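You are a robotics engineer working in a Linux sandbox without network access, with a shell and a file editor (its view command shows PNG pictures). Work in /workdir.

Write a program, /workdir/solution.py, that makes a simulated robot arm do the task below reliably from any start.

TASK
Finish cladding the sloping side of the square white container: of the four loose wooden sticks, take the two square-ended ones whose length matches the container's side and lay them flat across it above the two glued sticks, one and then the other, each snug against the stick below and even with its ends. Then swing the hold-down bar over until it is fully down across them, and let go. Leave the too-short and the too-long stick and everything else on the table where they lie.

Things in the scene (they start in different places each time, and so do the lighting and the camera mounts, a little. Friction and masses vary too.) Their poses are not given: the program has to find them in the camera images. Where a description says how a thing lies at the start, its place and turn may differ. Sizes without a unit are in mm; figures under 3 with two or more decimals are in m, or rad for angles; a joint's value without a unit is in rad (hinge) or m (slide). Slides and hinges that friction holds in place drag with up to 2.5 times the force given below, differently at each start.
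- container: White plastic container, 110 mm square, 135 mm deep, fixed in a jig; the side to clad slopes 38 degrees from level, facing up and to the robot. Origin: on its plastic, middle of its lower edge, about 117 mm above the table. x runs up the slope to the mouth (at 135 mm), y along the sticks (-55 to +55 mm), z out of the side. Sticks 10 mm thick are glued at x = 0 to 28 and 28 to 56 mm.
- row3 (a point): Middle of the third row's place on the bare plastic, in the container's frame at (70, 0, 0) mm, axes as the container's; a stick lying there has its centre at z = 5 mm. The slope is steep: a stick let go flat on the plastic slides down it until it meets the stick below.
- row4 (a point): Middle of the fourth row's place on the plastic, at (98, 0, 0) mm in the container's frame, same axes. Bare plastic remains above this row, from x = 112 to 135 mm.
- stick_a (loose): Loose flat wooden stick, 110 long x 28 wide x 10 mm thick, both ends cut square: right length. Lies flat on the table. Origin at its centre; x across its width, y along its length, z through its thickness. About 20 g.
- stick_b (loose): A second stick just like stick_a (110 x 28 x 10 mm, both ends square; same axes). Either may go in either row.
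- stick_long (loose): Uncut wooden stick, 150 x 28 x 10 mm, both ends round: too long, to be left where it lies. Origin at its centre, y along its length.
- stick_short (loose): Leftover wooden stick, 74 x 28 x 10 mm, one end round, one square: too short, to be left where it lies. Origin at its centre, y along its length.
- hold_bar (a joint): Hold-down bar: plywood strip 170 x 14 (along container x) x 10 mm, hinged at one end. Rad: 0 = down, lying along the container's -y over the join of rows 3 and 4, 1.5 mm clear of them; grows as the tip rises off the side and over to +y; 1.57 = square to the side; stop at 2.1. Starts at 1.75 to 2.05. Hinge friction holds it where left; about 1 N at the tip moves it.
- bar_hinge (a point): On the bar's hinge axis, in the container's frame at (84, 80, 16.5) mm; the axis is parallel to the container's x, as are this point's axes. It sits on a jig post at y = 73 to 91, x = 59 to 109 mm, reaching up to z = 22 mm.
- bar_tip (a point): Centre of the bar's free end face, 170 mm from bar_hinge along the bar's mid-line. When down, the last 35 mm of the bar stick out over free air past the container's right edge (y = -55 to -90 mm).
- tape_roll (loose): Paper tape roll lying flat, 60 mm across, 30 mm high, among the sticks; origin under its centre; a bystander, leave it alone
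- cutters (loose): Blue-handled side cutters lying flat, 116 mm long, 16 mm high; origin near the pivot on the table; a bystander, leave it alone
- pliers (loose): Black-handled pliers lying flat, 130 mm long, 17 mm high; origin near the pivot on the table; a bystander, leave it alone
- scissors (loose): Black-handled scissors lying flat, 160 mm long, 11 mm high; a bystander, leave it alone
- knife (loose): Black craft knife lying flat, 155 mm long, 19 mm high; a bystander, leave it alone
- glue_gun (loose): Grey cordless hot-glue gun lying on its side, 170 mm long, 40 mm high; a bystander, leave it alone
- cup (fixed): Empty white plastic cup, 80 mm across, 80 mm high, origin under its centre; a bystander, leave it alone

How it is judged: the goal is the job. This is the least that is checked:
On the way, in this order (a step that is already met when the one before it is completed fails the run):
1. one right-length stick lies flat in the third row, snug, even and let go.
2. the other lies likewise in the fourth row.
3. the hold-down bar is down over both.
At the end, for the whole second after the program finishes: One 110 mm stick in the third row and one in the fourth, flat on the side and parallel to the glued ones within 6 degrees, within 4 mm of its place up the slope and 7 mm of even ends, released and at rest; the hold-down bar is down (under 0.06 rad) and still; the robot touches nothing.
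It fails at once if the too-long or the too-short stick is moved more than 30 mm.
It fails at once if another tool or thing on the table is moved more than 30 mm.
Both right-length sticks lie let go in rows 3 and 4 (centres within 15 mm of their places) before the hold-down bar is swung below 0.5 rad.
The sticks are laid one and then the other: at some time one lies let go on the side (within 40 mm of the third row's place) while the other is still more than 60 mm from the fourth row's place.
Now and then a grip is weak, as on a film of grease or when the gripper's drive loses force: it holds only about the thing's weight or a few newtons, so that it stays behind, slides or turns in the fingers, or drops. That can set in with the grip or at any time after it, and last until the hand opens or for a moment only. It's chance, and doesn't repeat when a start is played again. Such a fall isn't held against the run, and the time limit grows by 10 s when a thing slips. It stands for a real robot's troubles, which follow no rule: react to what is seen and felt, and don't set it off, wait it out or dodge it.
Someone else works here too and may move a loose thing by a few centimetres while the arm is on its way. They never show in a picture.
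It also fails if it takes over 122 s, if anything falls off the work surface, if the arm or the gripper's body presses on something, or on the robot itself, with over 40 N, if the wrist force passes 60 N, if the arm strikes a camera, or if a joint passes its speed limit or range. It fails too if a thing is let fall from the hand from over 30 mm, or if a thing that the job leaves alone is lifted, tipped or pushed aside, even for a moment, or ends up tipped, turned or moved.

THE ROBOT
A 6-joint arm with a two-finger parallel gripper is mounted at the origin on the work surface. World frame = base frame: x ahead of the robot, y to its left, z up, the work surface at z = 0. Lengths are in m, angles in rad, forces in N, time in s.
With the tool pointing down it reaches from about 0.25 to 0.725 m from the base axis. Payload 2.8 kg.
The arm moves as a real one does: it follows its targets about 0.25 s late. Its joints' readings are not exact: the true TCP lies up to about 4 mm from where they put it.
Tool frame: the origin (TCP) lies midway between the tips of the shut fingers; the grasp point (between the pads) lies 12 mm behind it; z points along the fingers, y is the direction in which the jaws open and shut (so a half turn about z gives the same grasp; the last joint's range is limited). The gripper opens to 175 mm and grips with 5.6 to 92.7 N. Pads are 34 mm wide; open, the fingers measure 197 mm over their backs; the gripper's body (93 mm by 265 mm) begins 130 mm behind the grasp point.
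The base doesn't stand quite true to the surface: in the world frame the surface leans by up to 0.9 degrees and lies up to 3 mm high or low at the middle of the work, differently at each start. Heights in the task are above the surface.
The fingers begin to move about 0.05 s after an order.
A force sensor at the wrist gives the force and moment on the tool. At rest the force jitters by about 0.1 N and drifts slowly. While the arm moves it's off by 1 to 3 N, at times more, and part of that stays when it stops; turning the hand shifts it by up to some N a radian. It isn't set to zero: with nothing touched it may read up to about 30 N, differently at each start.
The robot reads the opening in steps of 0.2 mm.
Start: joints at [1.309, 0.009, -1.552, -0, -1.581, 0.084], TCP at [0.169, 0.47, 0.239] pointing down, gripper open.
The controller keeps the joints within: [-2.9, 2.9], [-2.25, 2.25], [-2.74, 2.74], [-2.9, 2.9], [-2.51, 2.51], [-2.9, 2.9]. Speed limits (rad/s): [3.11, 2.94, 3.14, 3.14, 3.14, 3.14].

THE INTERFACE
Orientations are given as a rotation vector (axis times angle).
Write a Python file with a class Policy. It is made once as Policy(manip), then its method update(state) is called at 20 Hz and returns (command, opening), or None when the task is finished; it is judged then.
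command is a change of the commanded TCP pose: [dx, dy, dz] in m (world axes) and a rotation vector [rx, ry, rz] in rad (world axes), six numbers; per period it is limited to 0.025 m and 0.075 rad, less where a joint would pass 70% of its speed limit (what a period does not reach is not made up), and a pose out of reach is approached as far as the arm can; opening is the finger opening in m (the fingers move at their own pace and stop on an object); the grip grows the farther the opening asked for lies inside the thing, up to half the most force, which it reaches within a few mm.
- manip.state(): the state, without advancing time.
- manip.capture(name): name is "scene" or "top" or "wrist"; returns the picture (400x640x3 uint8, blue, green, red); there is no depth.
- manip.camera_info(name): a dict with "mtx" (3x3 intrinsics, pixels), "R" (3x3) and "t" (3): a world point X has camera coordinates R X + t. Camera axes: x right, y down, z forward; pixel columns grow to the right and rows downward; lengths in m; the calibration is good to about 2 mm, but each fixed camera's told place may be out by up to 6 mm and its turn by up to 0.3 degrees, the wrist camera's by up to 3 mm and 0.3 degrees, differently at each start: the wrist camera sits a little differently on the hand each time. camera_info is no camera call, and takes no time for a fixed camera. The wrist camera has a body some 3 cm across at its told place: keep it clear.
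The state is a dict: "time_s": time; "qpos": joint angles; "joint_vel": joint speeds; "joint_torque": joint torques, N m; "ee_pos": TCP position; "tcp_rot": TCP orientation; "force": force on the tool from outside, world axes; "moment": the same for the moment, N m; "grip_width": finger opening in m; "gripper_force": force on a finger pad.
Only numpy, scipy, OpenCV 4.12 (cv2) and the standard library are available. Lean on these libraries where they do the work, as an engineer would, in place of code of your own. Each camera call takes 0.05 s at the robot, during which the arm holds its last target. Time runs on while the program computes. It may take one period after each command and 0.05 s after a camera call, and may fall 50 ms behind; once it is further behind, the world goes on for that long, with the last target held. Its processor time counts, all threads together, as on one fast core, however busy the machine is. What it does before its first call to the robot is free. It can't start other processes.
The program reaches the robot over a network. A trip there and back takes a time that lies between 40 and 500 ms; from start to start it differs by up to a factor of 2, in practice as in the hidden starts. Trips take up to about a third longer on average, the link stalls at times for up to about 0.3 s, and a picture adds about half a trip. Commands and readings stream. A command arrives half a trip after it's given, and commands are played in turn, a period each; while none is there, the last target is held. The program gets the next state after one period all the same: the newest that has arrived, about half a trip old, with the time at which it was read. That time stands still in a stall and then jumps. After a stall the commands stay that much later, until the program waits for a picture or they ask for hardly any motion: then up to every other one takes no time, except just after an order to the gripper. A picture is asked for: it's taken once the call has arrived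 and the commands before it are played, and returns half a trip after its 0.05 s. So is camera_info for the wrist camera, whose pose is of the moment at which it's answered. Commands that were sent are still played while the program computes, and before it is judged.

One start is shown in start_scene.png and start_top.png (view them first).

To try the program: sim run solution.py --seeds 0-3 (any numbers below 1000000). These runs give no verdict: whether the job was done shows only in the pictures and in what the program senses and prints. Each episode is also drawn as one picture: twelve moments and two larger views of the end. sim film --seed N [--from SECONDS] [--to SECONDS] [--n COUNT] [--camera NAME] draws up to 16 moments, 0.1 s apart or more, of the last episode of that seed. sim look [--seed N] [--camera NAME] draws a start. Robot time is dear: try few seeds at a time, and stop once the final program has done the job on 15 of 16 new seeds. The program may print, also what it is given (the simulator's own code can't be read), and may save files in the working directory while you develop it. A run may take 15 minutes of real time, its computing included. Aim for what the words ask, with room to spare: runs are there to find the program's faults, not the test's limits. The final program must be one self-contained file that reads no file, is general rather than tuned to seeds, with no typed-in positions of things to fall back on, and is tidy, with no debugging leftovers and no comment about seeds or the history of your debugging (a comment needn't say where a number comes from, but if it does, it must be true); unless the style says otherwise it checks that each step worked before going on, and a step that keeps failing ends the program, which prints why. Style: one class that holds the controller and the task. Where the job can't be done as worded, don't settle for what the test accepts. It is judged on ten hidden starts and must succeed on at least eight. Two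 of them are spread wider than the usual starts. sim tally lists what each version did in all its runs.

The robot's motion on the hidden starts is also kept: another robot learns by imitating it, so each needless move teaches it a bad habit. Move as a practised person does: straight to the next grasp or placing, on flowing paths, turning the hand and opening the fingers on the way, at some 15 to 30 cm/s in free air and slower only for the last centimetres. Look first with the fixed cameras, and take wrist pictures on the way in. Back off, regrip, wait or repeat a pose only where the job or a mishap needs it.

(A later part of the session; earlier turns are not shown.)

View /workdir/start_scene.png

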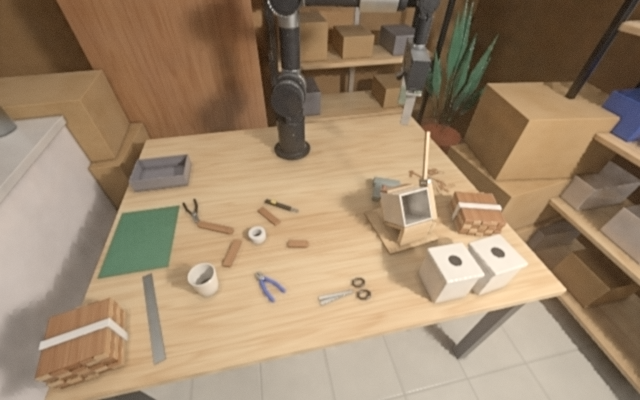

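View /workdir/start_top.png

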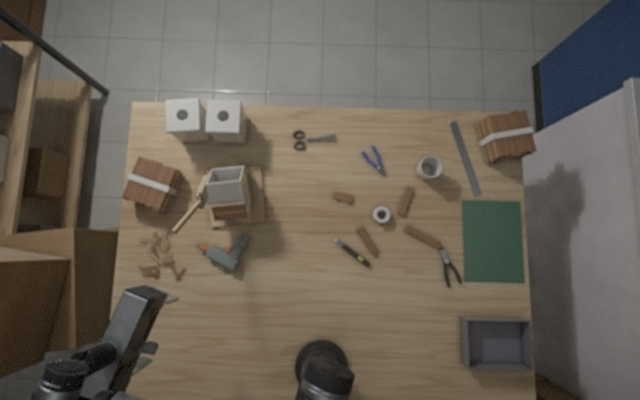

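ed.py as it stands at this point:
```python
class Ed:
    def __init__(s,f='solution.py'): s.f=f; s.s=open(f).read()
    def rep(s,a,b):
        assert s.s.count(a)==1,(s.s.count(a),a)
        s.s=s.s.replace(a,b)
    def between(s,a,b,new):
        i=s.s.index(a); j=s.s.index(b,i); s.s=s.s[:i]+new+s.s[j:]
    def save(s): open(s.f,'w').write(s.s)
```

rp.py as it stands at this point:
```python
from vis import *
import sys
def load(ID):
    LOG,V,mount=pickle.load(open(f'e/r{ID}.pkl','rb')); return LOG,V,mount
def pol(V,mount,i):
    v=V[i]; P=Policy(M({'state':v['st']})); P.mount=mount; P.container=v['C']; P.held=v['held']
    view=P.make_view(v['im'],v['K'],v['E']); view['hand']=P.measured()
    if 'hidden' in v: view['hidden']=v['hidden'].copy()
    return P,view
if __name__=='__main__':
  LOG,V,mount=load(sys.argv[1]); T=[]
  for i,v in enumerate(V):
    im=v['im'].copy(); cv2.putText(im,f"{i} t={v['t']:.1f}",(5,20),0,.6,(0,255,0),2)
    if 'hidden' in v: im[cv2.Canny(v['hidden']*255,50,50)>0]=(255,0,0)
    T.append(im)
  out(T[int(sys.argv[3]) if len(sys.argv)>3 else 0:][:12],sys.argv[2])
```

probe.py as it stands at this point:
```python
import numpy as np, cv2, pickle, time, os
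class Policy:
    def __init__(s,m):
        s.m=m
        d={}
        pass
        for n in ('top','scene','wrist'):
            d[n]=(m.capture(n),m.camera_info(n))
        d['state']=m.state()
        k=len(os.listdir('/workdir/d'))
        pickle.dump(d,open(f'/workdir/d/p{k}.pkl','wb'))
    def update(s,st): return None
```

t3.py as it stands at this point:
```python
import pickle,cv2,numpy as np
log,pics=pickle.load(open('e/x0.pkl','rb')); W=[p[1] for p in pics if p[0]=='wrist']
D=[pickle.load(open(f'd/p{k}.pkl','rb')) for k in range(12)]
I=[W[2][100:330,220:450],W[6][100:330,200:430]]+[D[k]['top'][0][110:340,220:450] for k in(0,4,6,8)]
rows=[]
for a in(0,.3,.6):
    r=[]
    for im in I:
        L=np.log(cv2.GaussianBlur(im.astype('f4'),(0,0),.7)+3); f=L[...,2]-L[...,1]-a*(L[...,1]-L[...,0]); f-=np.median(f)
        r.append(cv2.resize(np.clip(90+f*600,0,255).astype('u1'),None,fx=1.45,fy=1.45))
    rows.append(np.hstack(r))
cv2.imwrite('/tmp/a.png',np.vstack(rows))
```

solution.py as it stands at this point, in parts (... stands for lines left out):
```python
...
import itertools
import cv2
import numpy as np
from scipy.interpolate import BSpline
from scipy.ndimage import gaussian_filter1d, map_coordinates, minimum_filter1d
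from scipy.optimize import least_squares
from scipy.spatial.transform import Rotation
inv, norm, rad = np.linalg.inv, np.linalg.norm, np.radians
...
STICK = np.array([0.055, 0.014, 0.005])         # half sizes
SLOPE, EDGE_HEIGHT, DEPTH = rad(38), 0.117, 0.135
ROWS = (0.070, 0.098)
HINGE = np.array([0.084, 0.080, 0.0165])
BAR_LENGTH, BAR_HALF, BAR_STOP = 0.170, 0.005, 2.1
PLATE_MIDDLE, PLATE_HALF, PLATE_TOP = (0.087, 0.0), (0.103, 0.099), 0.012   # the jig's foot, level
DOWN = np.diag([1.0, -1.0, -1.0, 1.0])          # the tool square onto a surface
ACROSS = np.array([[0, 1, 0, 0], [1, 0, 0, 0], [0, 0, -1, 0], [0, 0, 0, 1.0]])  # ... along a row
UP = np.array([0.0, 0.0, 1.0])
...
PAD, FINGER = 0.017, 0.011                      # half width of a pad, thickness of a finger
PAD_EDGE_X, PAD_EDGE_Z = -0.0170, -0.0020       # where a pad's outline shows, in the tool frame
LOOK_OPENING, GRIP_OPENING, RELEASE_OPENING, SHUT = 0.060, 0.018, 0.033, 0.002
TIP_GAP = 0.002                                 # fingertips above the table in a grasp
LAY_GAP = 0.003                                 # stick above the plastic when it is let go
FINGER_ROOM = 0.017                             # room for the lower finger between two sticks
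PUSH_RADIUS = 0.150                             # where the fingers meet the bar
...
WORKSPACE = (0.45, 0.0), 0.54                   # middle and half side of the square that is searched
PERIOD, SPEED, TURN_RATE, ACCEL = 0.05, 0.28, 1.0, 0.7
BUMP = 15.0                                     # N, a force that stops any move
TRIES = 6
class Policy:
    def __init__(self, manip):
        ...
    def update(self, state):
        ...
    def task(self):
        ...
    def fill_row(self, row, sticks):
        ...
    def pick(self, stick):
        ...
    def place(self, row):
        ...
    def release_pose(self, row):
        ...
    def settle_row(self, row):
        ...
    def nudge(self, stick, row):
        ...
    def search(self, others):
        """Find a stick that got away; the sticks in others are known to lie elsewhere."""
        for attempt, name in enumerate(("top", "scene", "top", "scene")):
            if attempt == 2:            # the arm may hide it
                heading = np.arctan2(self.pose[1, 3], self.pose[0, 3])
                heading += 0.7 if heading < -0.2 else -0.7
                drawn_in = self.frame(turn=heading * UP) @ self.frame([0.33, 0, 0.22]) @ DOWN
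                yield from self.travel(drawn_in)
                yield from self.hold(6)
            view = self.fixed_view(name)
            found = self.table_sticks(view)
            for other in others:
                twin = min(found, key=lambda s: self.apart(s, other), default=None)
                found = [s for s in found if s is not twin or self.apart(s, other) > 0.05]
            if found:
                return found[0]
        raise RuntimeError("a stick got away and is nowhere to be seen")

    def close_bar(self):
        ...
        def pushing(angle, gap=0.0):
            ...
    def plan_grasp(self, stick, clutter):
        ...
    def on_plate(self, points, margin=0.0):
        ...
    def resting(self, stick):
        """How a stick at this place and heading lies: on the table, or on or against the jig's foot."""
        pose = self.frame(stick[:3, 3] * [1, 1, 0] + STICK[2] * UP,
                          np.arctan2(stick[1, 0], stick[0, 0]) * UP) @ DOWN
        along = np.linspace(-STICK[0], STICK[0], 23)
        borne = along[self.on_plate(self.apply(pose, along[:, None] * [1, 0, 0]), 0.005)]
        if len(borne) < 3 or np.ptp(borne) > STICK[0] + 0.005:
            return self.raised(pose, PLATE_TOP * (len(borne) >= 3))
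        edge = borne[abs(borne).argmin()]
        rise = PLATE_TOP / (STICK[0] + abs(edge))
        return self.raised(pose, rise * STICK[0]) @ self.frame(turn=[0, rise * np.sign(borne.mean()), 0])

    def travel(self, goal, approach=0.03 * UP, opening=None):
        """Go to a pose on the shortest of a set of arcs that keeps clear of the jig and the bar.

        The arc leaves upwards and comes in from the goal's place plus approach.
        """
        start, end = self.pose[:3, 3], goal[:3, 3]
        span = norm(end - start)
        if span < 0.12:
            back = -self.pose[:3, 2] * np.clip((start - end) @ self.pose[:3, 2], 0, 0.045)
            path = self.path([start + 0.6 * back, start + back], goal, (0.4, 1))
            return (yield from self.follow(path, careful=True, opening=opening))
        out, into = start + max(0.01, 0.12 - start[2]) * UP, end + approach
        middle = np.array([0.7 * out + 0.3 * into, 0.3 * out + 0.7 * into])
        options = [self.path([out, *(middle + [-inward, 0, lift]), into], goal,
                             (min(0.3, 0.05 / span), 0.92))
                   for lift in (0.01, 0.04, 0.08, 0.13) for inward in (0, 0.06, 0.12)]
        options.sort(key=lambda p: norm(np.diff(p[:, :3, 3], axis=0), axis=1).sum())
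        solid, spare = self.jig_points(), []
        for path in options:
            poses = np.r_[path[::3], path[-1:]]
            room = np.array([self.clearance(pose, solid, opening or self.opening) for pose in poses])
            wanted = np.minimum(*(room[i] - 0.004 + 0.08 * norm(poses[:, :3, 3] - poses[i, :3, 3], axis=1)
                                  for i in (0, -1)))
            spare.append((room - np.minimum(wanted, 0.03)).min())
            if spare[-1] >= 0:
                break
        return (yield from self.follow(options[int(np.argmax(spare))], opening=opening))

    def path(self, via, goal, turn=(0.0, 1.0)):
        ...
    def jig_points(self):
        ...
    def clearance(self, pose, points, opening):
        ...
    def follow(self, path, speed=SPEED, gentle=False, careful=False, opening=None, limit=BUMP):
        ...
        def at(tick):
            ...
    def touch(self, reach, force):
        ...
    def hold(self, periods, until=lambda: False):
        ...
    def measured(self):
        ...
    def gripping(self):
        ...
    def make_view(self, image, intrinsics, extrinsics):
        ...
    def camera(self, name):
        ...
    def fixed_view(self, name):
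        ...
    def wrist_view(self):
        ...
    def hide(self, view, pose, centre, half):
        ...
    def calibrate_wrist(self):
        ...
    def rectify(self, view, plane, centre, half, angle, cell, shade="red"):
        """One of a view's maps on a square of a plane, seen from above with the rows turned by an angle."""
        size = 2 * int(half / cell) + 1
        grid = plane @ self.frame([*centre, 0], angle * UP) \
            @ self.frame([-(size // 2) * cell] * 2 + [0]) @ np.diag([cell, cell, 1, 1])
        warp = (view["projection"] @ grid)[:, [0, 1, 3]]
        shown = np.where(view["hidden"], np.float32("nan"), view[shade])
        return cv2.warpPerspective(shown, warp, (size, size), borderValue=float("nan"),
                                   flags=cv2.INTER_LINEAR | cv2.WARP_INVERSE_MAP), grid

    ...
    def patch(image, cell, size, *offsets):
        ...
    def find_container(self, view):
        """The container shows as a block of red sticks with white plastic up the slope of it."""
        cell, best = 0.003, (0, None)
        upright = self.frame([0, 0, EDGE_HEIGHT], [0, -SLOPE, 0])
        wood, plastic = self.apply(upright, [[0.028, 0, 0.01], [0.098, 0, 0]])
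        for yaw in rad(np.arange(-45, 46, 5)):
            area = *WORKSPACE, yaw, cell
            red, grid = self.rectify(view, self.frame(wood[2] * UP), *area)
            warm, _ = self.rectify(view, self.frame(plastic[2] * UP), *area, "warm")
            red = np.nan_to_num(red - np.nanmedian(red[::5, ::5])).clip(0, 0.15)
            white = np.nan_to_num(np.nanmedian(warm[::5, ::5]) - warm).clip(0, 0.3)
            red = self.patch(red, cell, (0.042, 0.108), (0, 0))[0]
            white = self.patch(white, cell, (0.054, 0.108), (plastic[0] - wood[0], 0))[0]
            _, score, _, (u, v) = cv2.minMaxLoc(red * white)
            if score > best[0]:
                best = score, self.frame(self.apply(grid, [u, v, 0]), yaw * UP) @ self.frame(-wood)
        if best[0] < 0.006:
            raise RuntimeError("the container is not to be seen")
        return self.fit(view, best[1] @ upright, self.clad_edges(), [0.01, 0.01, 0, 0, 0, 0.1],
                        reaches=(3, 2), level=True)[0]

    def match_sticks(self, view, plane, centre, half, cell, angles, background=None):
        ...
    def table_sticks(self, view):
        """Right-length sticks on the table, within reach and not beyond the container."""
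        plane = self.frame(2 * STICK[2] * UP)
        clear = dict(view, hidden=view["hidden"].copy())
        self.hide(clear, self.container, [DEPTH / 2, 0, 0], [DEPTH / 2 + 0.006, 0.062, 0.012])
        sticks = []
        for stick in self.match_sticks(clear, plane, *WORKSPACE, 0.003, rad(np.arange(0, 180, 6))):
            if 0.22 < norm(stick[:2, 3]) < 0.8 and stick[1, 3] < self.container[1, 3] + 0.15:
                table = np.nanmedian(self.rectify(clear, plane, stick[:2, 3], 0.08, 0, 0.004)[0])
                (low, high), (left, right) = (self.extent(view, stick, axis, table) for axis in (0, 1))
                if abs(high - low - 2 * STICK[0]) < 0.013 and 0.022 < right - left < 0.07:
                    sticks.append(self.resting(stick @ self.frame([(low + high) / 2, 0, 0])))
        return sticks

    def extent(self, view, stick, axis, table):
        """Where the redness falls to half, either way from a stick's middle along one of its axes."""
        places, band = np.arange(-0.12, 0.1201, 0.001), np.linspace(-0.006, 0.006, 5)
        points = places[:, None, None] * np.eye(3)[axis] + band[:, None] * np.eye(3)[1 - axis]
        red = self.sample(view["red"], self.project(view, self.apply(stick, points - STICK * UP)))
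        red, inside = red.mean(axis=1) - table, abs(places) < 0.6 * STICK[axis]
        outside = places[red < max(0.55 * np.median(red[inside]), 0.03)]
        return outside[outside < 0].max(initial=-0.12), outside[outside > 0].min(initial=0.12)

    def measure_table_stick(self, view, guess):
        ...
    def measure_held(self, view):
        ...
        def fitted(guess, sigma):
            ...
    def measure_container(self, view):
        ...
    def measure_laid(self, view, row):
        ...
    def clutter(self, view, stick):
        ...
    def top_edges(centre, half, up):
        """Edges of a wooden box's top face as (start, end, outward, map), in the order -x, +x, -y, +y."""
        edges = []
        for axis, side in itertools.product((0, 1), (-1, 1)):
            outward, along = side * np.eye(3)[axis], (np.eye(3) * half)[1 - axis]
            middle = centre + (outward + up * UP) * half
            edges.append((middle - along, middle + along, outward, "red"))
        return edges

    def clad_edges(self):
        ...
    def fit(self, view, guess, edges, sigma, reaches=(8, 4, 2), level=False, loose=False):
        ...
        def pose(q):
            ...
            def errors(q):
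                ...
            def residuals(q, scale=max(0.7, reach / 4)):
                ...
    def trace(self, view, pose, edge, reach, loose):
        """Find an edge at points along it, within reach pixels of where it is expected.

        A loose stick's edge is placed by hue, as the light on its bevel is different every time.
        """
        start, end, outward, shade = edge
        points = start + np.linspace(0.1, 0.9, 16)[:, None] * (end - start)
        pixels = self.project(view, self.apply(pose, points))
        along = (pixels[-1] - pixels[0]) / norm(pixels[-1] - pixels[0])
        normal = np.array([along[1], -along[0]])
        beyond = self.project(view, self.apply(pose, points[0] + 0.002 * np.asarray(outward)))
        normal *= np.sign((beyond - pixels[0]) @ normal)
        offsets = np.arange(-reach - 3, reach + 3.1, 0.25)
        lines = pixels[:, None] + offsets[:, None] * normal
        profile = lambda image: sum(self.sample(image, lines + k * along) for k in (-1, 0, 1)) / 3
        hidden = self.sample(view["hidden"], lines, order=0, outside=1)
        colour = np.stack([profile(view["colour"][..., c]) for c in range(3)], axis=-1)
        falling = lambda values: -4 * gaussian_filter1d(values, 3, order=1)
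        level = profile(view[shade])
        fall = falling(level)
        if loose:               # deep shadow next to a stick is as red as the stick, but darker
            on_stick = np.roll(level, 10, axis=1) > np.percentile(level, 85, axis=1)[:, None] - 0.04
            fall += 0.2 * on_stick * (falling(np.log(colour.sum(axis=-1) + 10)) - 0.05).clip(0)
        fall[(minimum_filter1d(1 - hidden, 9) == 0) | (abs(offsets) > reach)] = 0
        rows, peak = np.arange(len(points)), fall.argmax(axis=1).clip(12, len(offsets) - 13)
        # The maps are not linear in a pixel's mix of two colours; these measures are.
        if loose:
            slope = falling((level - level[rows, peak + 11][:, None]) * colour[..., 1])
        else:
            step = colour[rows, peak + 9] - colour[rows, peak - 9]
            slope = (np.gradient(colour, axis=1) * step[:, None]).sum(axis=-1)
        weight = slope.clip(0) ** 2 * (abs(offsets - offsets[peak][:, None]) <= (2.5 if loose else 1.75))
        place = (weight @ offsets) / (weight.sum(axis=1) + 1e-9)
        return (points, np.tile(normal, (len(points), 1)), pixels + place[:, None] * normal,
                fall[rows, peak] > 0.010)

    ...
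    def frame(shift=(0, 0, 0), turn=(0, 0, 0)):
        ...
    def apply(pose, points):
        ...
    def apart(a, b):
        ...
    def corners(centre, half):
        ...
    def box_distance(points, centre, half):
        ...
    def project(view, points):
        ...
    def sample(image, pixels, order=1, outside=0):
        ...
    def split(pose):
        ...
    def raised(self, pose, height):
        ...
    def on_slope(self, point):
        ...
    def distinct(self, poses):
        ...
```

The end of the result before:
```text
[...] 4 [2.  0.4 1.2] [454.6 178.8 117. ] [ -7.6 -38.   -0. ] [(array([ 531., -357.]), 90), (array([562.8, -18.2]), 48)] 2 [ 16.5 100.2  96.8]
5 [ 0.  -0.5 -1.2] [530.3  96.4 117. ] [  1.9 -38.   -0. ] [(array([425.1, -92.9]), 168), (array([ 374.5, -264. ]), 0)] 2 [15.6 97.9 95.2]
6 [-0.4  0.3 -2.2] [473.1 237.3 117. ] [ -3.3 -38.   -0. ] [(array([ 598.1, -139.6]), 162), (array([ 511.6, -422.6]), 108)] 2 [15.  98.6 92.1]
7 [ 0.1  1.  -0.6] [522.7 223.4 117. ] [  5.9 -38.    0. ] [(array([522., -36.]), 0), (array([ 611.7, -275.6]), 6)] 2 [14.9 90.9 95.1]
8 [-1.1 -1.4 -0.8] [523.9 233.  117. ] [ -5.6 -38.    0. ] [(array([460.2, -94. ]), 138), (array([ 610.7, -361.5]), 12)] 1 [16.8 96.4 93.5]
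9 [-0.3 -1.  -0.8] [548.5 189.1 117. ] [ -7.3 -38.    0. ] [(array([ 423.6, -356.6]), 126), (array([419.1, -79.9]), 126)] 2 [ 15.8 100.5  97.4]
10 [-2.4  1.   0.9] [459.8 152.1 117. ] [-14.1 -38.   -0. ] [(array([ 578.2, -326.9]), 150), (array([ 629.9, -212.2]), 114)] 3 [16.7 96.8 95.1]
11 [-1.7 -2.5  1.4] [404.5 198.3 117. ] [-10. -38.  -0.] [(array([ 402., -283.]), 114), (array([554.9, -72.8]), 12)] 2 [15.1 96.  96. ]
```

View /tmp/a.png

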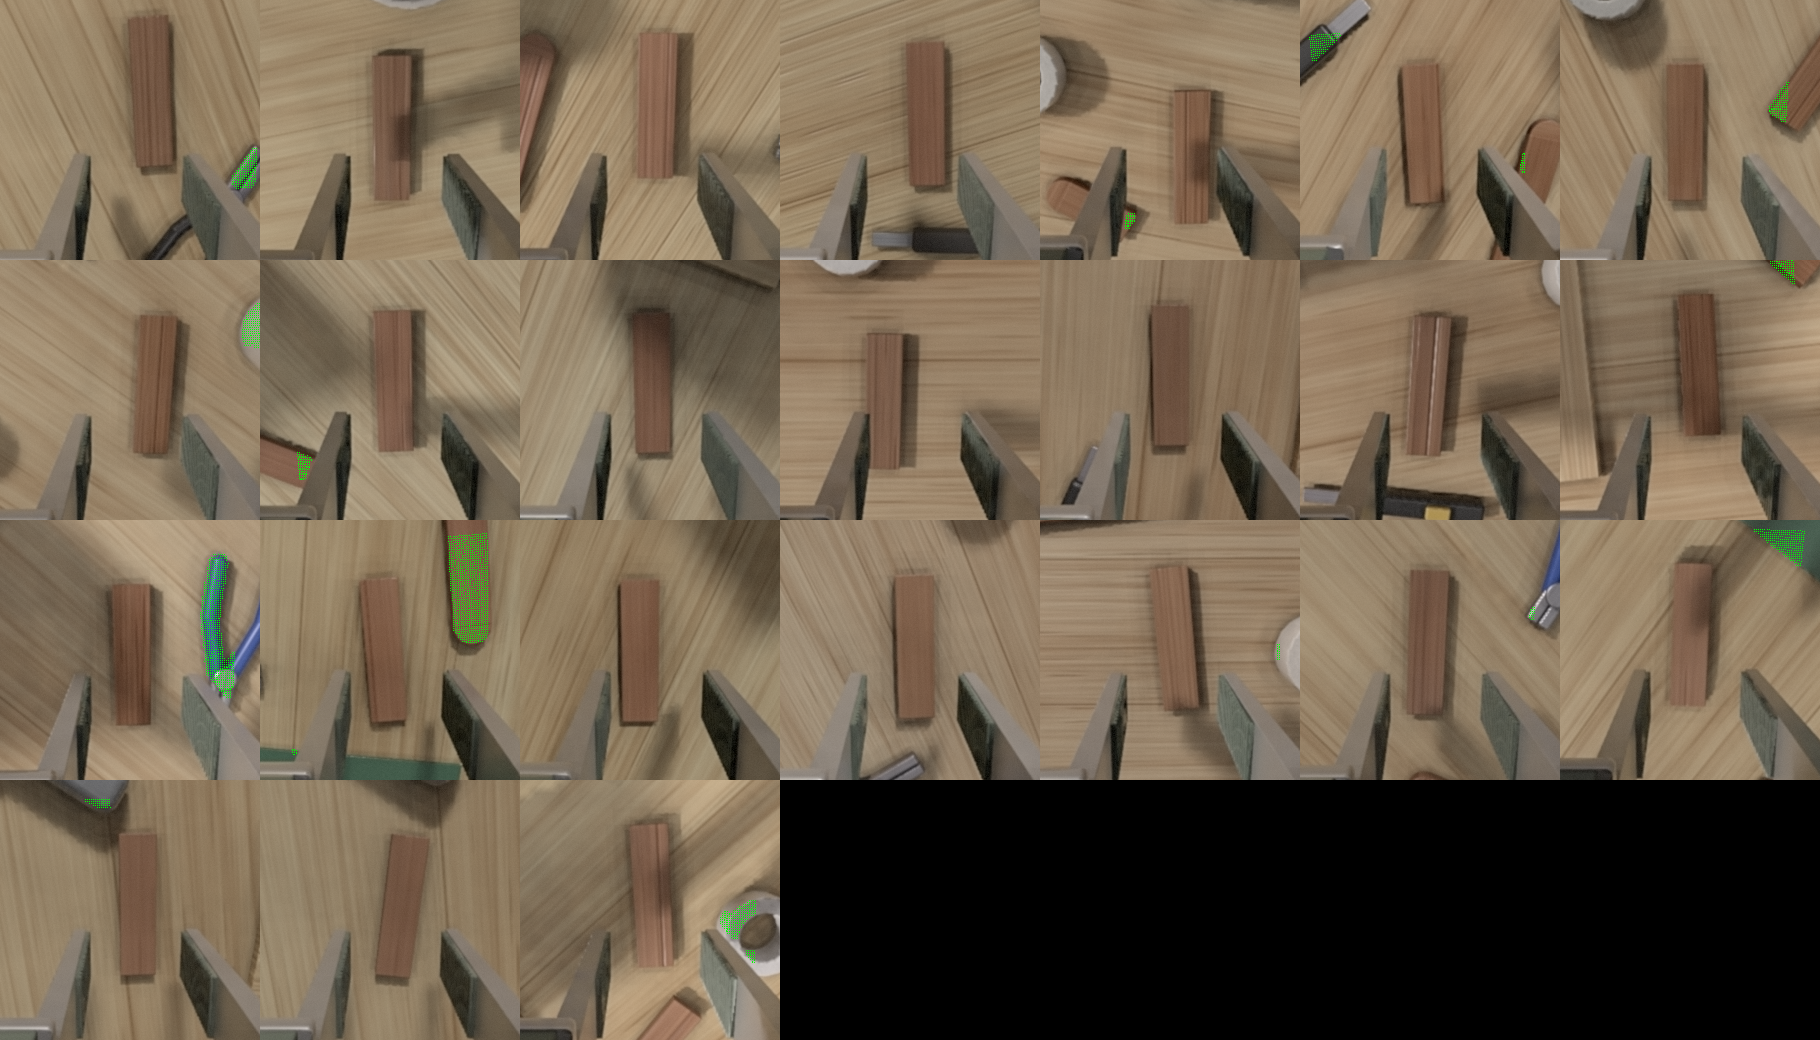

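```bash
cd /workdir; python3 - <<'E'
from ed import Ed
e=Ed()
e.between("            red = self.patch(red, cell, (0.042","            if score > best[0]",'''            block, below = self.patch(red, cell, (0.036, 0.108), (0, 0), (-0.05, 0))
            beside = self.patch(red, cell, (0.036, 0.012), (0, -0.066), (0, 0.066))
            white = self.patch(white, cell, (0.054, 0.108), (plastic[0] - wood[0], 0))[0]
            within = np.zeros(red.shape, np.uint8)
            base = self.apply(inv(grid), np.zeros(3))[:2]
            cv2.circle(within, base.astype(int).tolist(), int(0.76 / cell), 1, -1)
            _, score, _, (u, v) = cv2.minMaxLoc((block - 0.5 * (below + sum(beside))) * white, within)
''')
e.rep("if best[0] < 0.006:","if best[0] < 0.004:")
e.between("        places, band = np","        outside = places",'''        places, band = np.arange(-0.12, 0.1201, 0.001), np.linspace(-0.016, 0.016, 9)
        points = places[:, None, None] * np.eye(3)[axis] + band[:, None] * np.eye(3)[1 - axis]
        red = self.sample(view["red"], self.project(view, self.apply(stick, points - STICK * UP)))
        red = np.sort(red, axis=1)[:, -4:].mean(axis=1) - table     # it may lie a little askew
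        inside = abs(places) < 0.6 * STICK[axis]
''')
e.rep("        return self.raised(pose, rise * STICK[0]) @ self.frame(turn=[0, rise * np.sign(borne.mean()), 0])","        pitch = rise * np.sign(borne.mean())\n        return self.raised(pose, rise * STICK[0]) @ self.frame(turn=[0, pitch, 0])")
e.between("            wanted = np.minimum(*(room","            spare.append",'''            places = poses[:, :3, 3]
            wanted = np.minimum(*(room[i] - 0.004 + 0.08 * norm(places - places[i], axis=1)
                                  for i in (0, -1)))
''')
e.rep("One of a view's maps on a square of a plane, seen from above with the rows turned by an angle.","One of a view's maps on a turned square of a plane, seen from above; also its frame.")
e.rep("Edges of a wooden box's top face as (start, end, outward, map), in the order -x, +x, -y, +y.","Edges of a wooden box's top face as (start, end, outward, map): -x, +x, -y, +y.")
e.rep("        weight = slope.clip(0) ** 2 * (abs(offsets - offsets[peak][:, None]) <= (2.5 if loose else 1.75))","        near = abs(offsets - offsets[peak][:, None]) <= (2.5 if loose else 1.75)\n        weight = near * slope.clip(0) ** 2")
e.save()
E
cat > t16.py <<'E'
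from rp import *
import glob,re,solution
src=open('solution.py').read().replace("        if best[0] < 0.004:","        print('score %.4f'%best[0],end=' ')\n        if best[0] < 0.004:").replace("                if abs(high - low - 2","                if high-low>.05: print((round(1e3*(high-low)),round(1e3*(right-left))),end='')\n                if abs(high - low - 2")
ns={}; exec(src,ns); Q=ns['Policy']
for f in sorted(glob.glob('e/r*.pkl')):
  ID=f[3:-4]; LOG,V,mount=load(ID); P=Q(M({'state':V[0]['st']})); v=P.make_view(V[0]['im'],V[0]['K'],V[0]['E']); P.container=P.find_container(v); print(ID,show(P.container),len(P.table_sticks(v)))
for k in range(12):
  d=pickle.load(open(f'd/p{k}.pkl','rb')); P=Q(M(d)); v=P.fixed_view('top'); P.container=P.find_container(v); print(k,show(P.container),len(P.table_sticks(v)),len(P.table_sticks(P.fixed_view('scene'))))
E
python3 t16.py
```

```text
score 0.0301 (107, 27)(109, 29)(138, 30)110201 [435.3 270.4 117. ] [-11.5 -38.   -0. ] 2
score 0.0282 (105, 30)(106, 32)12385 [551.8 293.6 117. ] [ 11.6 -38.    0. ] 2
score 0.0287 (104, 31)(108, 30)16622 [540.2 203.7 117. ] [  0. -38.  -0.] 2
score 0.0304 (107, 30)(106, 30)(132, 36)3102 [482.6 243.6 117. ] [-11.9 -38.   -0. ] 2
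score 0.0293 (106, 28)(106, 30)(70, 28)35151 [419.2 194.1 117. ] [  3.2 -38.   -0. ] 2
score 0.0235 (105, 33)(107, 31)(69, 29)38045 [530.4  96.1 117. ] [  2.9 -38.    0. ] 2
score 0.0312 (104, 28)(105, 28)41626 [481.3 100.7 117. ] [ -0.2 -38.   -0. ] 2
score 0.0318 (111, 28)(109, 30)51203 [523.3 272.7 117. ] [-12. -38.  -0.] 2
score 0.0185 (112, 31)(110, 34)5896 [490.  237.7 117. ] [ -3.7 -38.    0. ] 2
score 0.0368 (107, 30)(111, 30)89977 [379.7 178.7 117. ] [  0.3 -38.    0. ] 2
score 0.0337 (109, 30)(108, 32)94180 [568.7 117.8 117. ] [-12.7 -38.   -0. ] 2
score 0.0282 (105, 30)(106, 32)(110, 33)(109, 29)(107, 36)0 [551.8 293.6 117. ] [ 11.6 -38.    0. ] 2 3
score 0.0312 (104, 28)(105, 28)(108, 31)(111, 28)(86, 1)1 [481.3 100.7 117. ] [ -0.2 -38.   -0. ] 2 2
score 0.0304 (107, 30)(106, 30)(132, 36)(109, 29)(105, 33)(117, 127)2 [482.6 243.6 117. ] [-11.9 -38.   -0. ] 2 2
score 0.0337 (109, 30)(108, 32)(109, 35)(111, 33)(84, 23)(66, 27)3 [568.7 117.8 117. ] [-12.7 -38.   -0. ] 2 2
score 0.0255 (107, 27)(109, 28)(137, 30)(105, 32)(110, 33)(141, 83)4 [454.7 178.7 117. ] [ -7.4 -38.   -0. ] 2 2
score 0.0235 (105, 33)(107, 31)(69, 29)(107, 31)(109, 30)(99, 43)5 [530.4  96.1 117. ] [  2.9 -38.    0. ] 2 3
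score 0.0190 (110, 30)(111, 31)(108, 40)(116, 31)6 [473.1 237.3 117. ] [ -3.3 -38.   -0. ] 2 2
score 0.0306 (104, 31)(109, 32)(112, 31)(109, 30)7 [522.8 223.1 117. ] [  6.8 -38.   -0. ] 2 2
score 0.0287 (107, 30)(108, 33)(86, 31)(111, 32)(125, 125)8 [523.9 233.  117. ] [ -5.6 -38.    0. ] 2 1
score 0.0241 (110, 31)(107, 29)(109, 34)(111, 33)9 [548.5 189.1 117. ] [ -7.3 -38.    0. ] 2 2
score 0.0284 (108, 31)(109, 33)(138, 29)(108, 35)(111, 33)(124, 43)10 [459.8 152.1 117. ] [-14.1 -38.   -0. ] 2 2
score 0.0281 (110, 30)(108, 34)(108, 37)(111, 36)11 [404.5 198.3 117. ] [-10. -38.  -0.] 2 2
```

```bash
cd /workdir; python3 - <<'E'
from ed import Ed
e=Ed()
e.rep('("top", "scene", "top", "scene")','("top", "top", "scene")')
e.rep("if attempt == 2: ","if attempt == 1: ")
e.save()
E
sim run solution.py --seeds 100-107
```

```text
seed 100: ran (35.09 s, 0.54 s of it while the program computed)
  peaks (forces smoothed over 0.04 s; joint_speed as a share of its limit): {'wrist_N': 17.8, 'joint_speed': 0.57}
  printed:
    Row 3: the stick lies -0.2 mm up the slope and -0.0 mm along from its place.
    Row 4: the stick lies -0.3 mm up the slope and -0.9 mm along from its place.
    Both sticks are laid and the bar is down.
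seed 101: ran (32.48 s, 0.54 s of it while the program computed)
  peaks (forces smoothed over 0.04 s; joint_speed as a share of its limit): {'wrist_N': 16.65, 'joint_speed': 0.52}
  printed:
    Row 3: the stick lies -0.7 mm up the slope and +0.3 mm along from its place.
    Row 4: the stick lies -0.8 mm up the slope and -2.8 mm along from its place.
    Both sticks are laid and the bar is down.
seed 102: ran (39.11 s, 0.72 s of it while the program computed)
  peaks (forces smoothed over 0.04 s; joint_speed as a share of its limit): {'wrist_N': 16.28, 'joint_speed': 0.51}; upsets: ['stick_a was moved 26 mm at 4.9 s']
  printed:
    Row 3: the stick lies -0.6 mm up the slope and -3.9 mm along from its place.
    Row 4: the stick lies -0.5 mm up the slope and -3.1 mm along from its place.
    Both sticks are laid and the bar is down.
seed 103: ran (33.28 s, 0.56 s of it while the program computed)
  peaks (forces smoothed over 0.04 s; joint_speed as a share of its limit): {'wrist_N': 16.04, 'joint_speed': 0.45}; upsets: ['stick_a was moved 18 mm at 3.5 s']
  printed:
    Row 3: the stick lies -0.8 mm up the slope and -0.4 mm along from its place.
    Row 4: the stick lies -0.9 mm up the slope and -0.3 mm along from its place.
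    Both sticks are laid and the bar is down.
seed 104: ran (35.15 s, 0.59 s of it while the program computed)
  peaks (forces smoothed over 0.04 s; joint_speed as a share of its limit): {'wrist_N': 13.49, 'joint_speed': 0.57}
  printed:
    The stick slipped out of the fingers.
    Row 3: the stick lies -0.4 mm up the slope and -0.5 mm along from its place.
    Row 4: the stick lies -0.4 mm up the slope and -0.7 mm along from its place.
    Both sticks are laid and the bar is down.
seed 105: ran (31.13 s, 0.57 s of it while the program computed)
  peaks (forces smoothed over 0.04 s; joint_speed as a share of its limit): {'wrist_N': 15.75, 'joint_speed': 0.49}; upsets: ['stick_a was moved 29 mm at 3.4 s']
  printed:
    Row 3: the stick lies -0.4 mm up the slope and -0.3 mm along from its place.
    Row 4: the stick lies -0.3 mm up the slope and -1.0 mm along from its place.
    Both sticks are laid and the bar is down.
seed 106: ran (33.96 s, 0.58 s of it while the program computed)
  peaks (forces smoothed over 0.04 s; joint_speed as a share of its limit): {'wrist_N': 14.14, 'joint_speed': 0.4}
  printed:
    Row 3: the stick lies -0.8 mm up the slope and -0.2 mm along from its place.
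    Row 4: the stick lies -0.7 mm up the slope and +0.7 mm along from its place.
    Both sticks are laid and the bar is down.
seed 107: ran (33.63 s, 0.59 s of it while the program computed)
  peaks (forces smoothed over 0.04 s; joint_speed as a share of its limit): {'wrist_N': 13.15, 'joint_speed': 0.32}
  printed:
    Row 3: the stick lies -0.4 mm up the slope and -1.4 mm along from its place.
    Row 4: the stick lies -0.3 mm up the slope and -1.0 mm along from its place.
    Both sticks are laid and the bar is down.
seed 100 drawn, picture: /workdir/pics/film_42_100.png
seed 101 drawn, picture: /workdir/pics/film_42_101.png
seed 102 drawn, picture: /workdir/pics/film_42_102.png
seed 103 drawn, picture: /workdir/pics/film_42_103.png
seed 104 drawn, picture: /workdir/pics/film_42_104.png
seed 105 drawn, picture: /workdir/pics/film_42_105.png
seed 106 drawn, picture: /workdir/pics/film_42_106.png
seed 107 drawn, picture: /workdir/pics/film_42_107.png
8 run
```

```bash
cd /workdir; cat > ends.py <<'E'
import cv2,sys,numpy as np
T=[]
for f in sys.argv[1:]:
    im=cv2.imread(f)[675:]; t=np.hstack([im[10:290,110:430],im[130:410,720:1100]]); cv2.putText(t,f[-7:-4],(5,22),0,.8,(0,0,255),2); T.append(t)
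if len(T)%2:T.append(T[0]*0)
cv2.imwrite('/tmp/a.png',np.vstack([np.hstack(T[i:i+2]) for i in range(0,len(T),2)]))
E
python3 ends.py pics/film_42_10*.png; sim film --seed 104 --from 5 --to 20 --n 16
```

View /tmp/a.png

```text
picture: /workdir/pics/part_0_104.png
```

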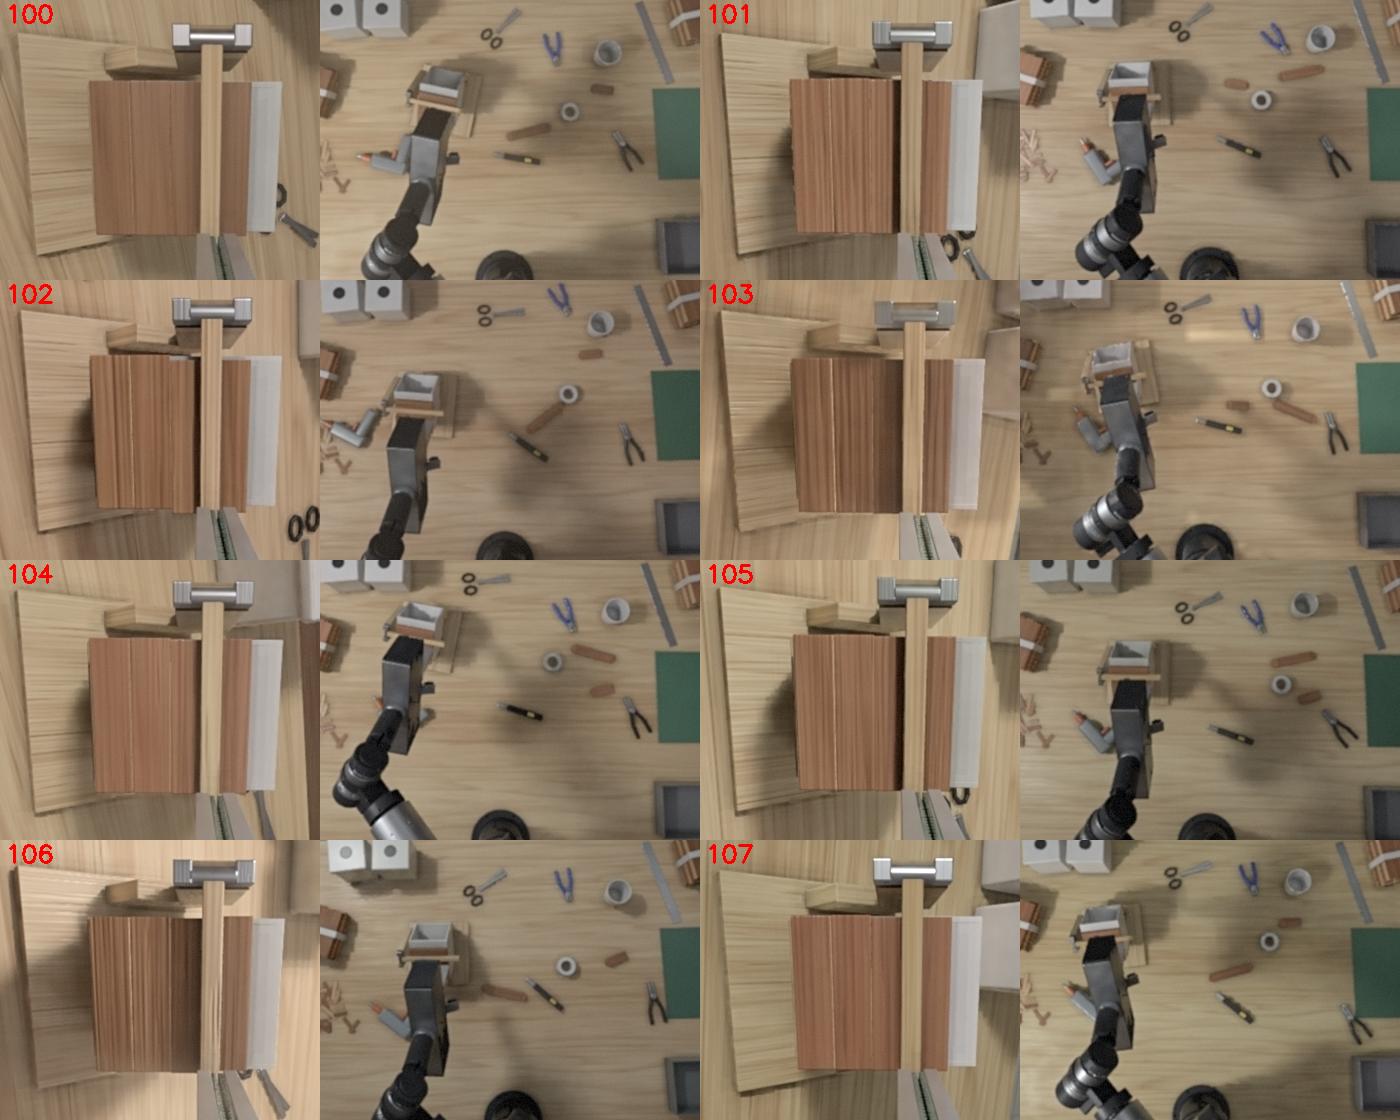

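```bash
cd /workdir && md5sum solution.py && sim run solution.py --seeds 108-115 2>&1 | tail -100
```

```text
10a64d016d0fc92910cf52c4a552a8dd  solution.py
seed 108: ran (36.3 s, 0.57 s of it while the program computed)
  peaks (forces smoothed over 0.04 s; joint_speed as a share of its limit): {'wrist_N': 15.4, 'joint_speed': 0.34}; upsets: ['stick_a was moved 27 mm at 4.4 s']
  printed:
    Row 3: the stick lies -0.8 mm up the slope and -1.0 mm along from its place.
    Row 4: the stick lies -0.7 mm up the slope and -0.9 mm along from its place.
    Both sticks are laid and the bar is down.
seed 109: ran (35.05 s, 0.54 s of it while the program computed)
  peaks (forces smoothed over 0.04 s; joint_speed as a share of its limit): {'wrist_N': 17.74, 'joint_speed': 0.39}
  printed:
    Row 3: the stick lies -0.8 mm up the slope and +0.3 mm along from its place.
    Row 4: the stick lies -1.0 mm up the slope and -0.3 mm along from its place.
    Both sticks are laid and the bar is down.
seed 110: ran (33.55 s, 0.57 s of it while the program computed)
  peaks (forces smoothed over 0.04 s; joint_speed as a share of its limit): {'wrist_N': 20.74, 'joint_speed': 0.47}
  printed:
    Row 3: the stick lies -1.2 mm up the slope and -0.4 mm along from its place.
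    Row 4: the stick lies -0.9 mm up the slope and -1.6 mm along from its place.
    Both sticks are laid and the bar is down.
seed 111: ran (32.73 s, 0.56 s of it while the program computed)
  peaks (forces smoothed over 0.04 s; joint_speed as a share of its limit): {'wrist_N': 11.98, 'joint_speed': 0.29}
  printed:
    Row 3: the stick lies +0.1 mm up the slope and -2.4 mm along from its place.
    Row 4: the stick lies -0.5 mm up the slope and -1.0 mm along from its place.
    Both sticks are laid and the bar is down.
seed 112: ran (34.58 s, 0.54 s of it while the program computed)
  peaks (forces smoothed over 0.04 s; joint_speed as a share of its limit): {'wrist_N': 12.52, 'joint_speed': 0.61}
  printed:
    Row 3: the stick lies -1.0 mm up the slope and -2.6 mm along from its place.
    Row 4: the stick lies -0.8 mm up the slope and -2.0 mm along from its place.
    Both sticks are laid and the bar is down.
seed 113: ran (34.24 s, 0.53 s of it while the program computed)
  peaks (forces smoothed over 0.04 s; joint_speed as a share of its limit): {'wrist_N': 17.75, 'joint_speed': 0.36}
  printed:
    Row 3: the stick lies -0.4 mm up the slope and -0.8 mm along from its place.
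    Row 4: the stick lies -0.8 mm up the slope and +0.4 mm along from its place.
    Both sticks are laid and the bar is down.
seed 114: ran (34.68 s, 0.57 s of it while the program computed)
  peaks (forces smoothed over 0.04 s; joint_speed as a share of its limit): {'wrist_N': 19.99, 'joint_speed': 0.47}
  printed:
    Row 3: the stick lies -1.3 mm up the slope and -1.0 mm along from its place.
    Row 4: the stick lies -1.0 mm up the slope and +0.1 mm along from its place.
    Both sticks are laid and the bar is down.
seed 115: ran (37.64 s, 0.58 s of it while the program computed)
  peaks (forces smoothed over 0.04 s; joint_speed as a share of its limit): {'wrist_N': 13.92, 'joint_speed': 0.29}
  printed:
    Row 3: the stick lies -0.3 mm up the slope and -0.6 mm along from its place.
    The stick slipped out of the fingers.
    Row 4: the stick lies -0.8 mm up the slope and +0.4 mm along from its place.
    Both sticks are laid and the bar is down.
seed 108 drawn, picture: /workdir/pics/film_50_108.png
seed 109 drawn, picture: /workdir/pics/film_50_109.png
seed 110 drawn, picture: /workdir/pics/film_50_110.png
seed 111 drawn, picture: /workdir/pics/film_50_111.png
seed 112 drawn, picture: /workdir/pics/film_50_112.png
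seed 113 drawn, picture: /workdir/pics/film_50_113.png
seed 114 drawn, picture: /workdir/pics/film_50_114.png
seed 115 drawn, picture: /workdir/pics/film_50_115.png
8 run
```

```bash
cd /workdir && python3 ends.py pics/film_50_1{08,09,10,11,12,13,14,15}.png && sim tally | tail -60
```

View /tmp/a.png

View /workdir/pics/film_50_115.png

```text
version 1, probe.py: 2 runs, on seeds 0-1; peak wrist force 0 N, highest fall 0 mm, largest shift of a thing to be left alone 0 mm
version 2, probe.py: 10 runs, on seeds 2-11; peak wrist force 0 N, highest fall 0 mm, largest shift of a thing to be left alone 0 mm
version 3, explore.py: 1 runs, on seeds 7; peak wrist force 60 N, highest fall 0 mm, largest shift of a thing to be left alone 0 mm
version 4, explore.py: 1 runs, on seeds 7; peak wrist force 46 N, highest fall 1 mm, largest shift of a thing to be left alone 0 mm
version 5, dev.py: 3 runs, on seeds 0-2; peak wrist force 32 N, highest fall 112 mm, largest shift of a thing to be left alone 0 mm
version 6, dev.py: 4 runs, on seeds 0-1,3-4; peak wrist force 29 N, highest fall 2 mm, largest shift of a thing to be left alone 0 mm
version 7, dev.py: 3 runs, on seeds 1,3-4; peak wrist force 38 N, highest fall 98 mm, largest shift of a thing to be left alone 0 mm
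version 8, dev.py: 6 runs, on seeds 20-25; peak wrist force 24 N, highest fall 2 mm, largest shift of a thing to be left alone 0 mm
version 9, dev.py: 4 runs, on seeds 21-24; peak wrist force 25 N, highest fall 1 mm, largest shift of a thing to be left alone 0 mm
version 10, solution.py as it stands: 16 runs, on seeds 100-115; peak wrist force 21 N, highest fall 2 mm, largest shift of a thing to be left alone 0 mm
```

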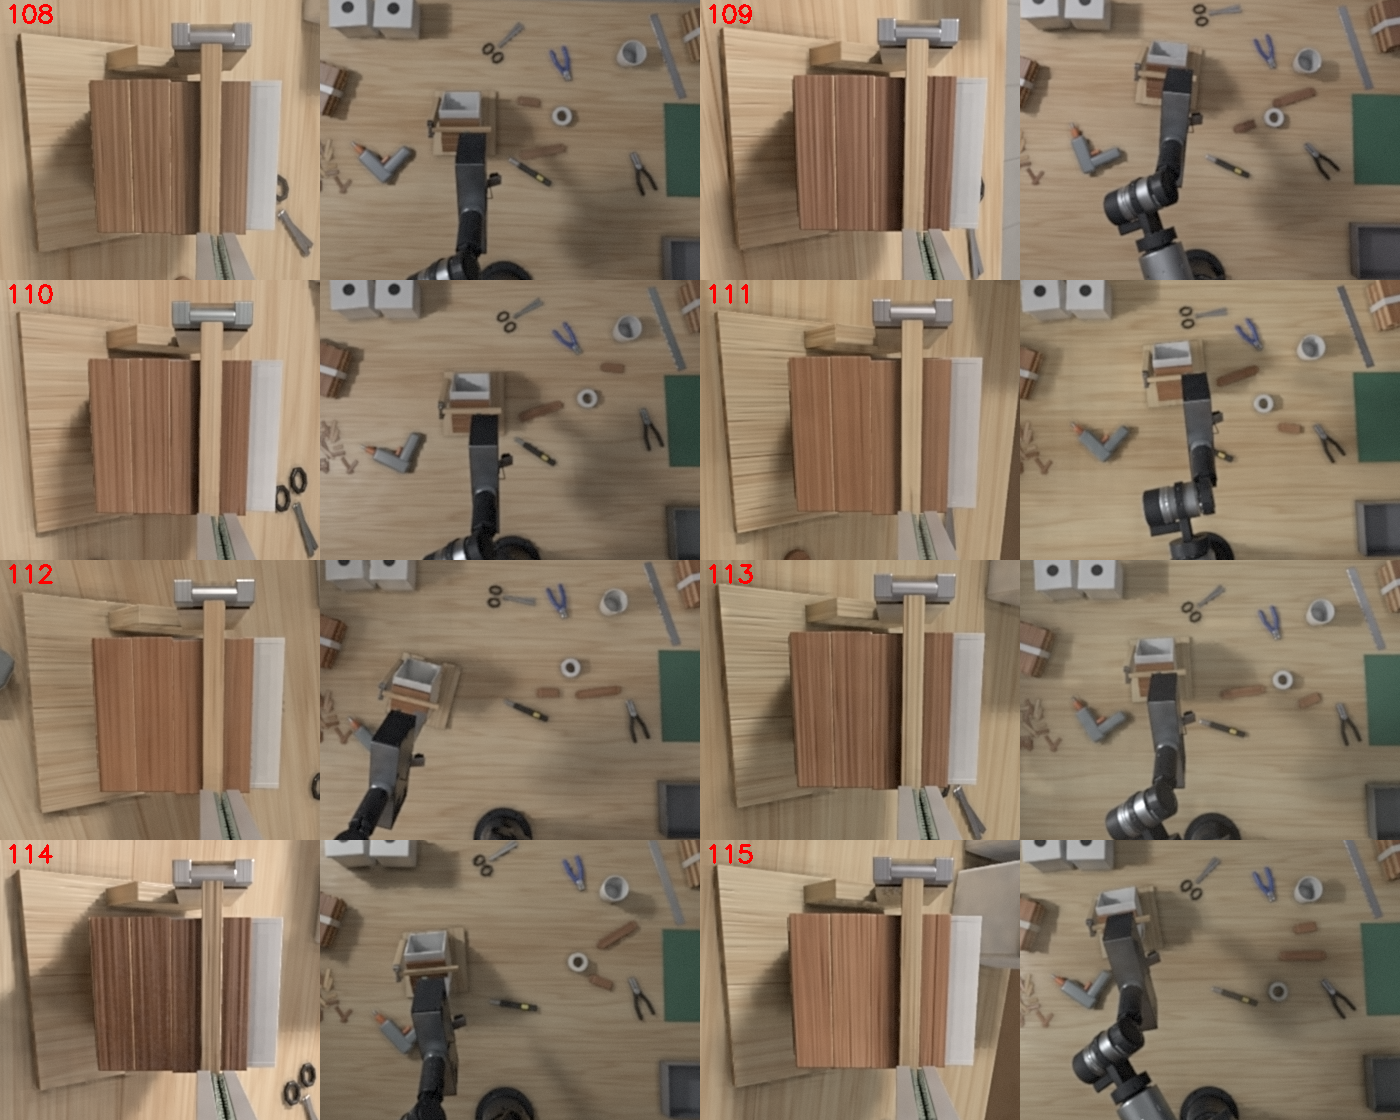

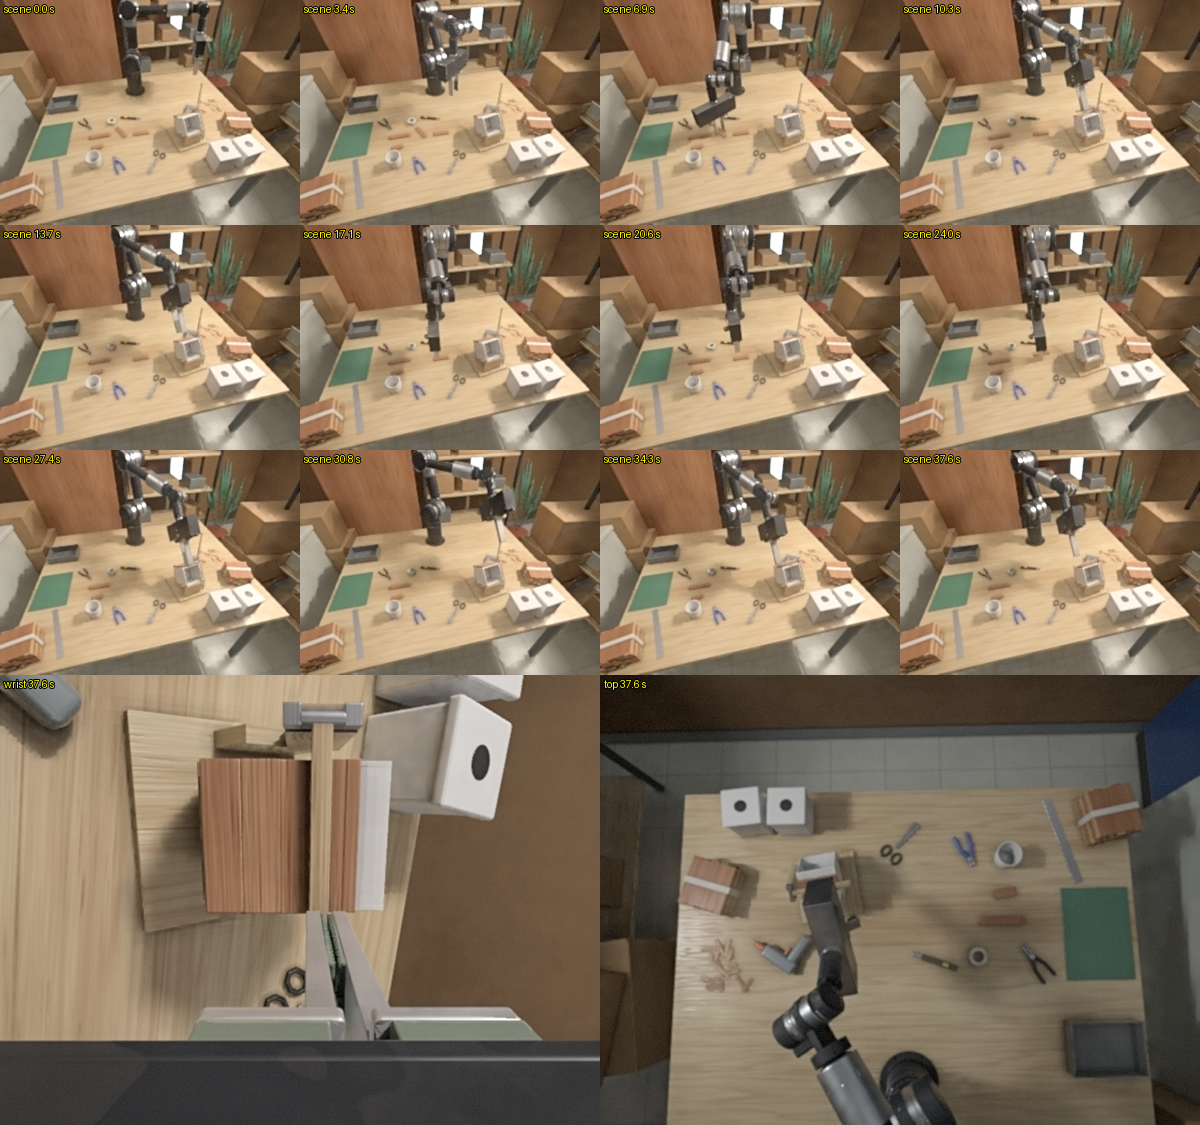

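```bash
cd /workdir && md5sum solution.py && grep -nE "^(import|from|class) |open\(|imread|imwrite|pickle|[Ss]eed|debug|TODO|print\(" solution.py; wc -l solution.py
```

```text
10a64d016d0fc92910cf52c4a552a8dd  solution.py
7:import itertools
9:import cv2
10:import numpy as np
11:from scipy.interpolate import BSpline
12:from scipy.ndimage import gaussian_filter1d, map_coordinates, minimum_filter1d
13:from scipy.optimize import least_squares
14:from scipy.spatial.transform import Rotation
45:class Policy:
63:            print("Giving up:", why)
87:        print("Both sticks are laid and the bar is down.")
100:                print("The stick is not where it should be; looking for it.")
132:        print("The fingers did not get hold of the stick.")
184:            print(f"Row {3 + ROWS.index(row)}: the stick lies {1e3 * gap:+.1f} mm up the slope and "
256:            print("The bar's stop was not felt where it should be.")
423:                print("The hand met something; backing off.")
431:                print("The stick slipped out of the fingers.")
641:            print("The stick has shifted in the fingers.")
844 solution.py
```

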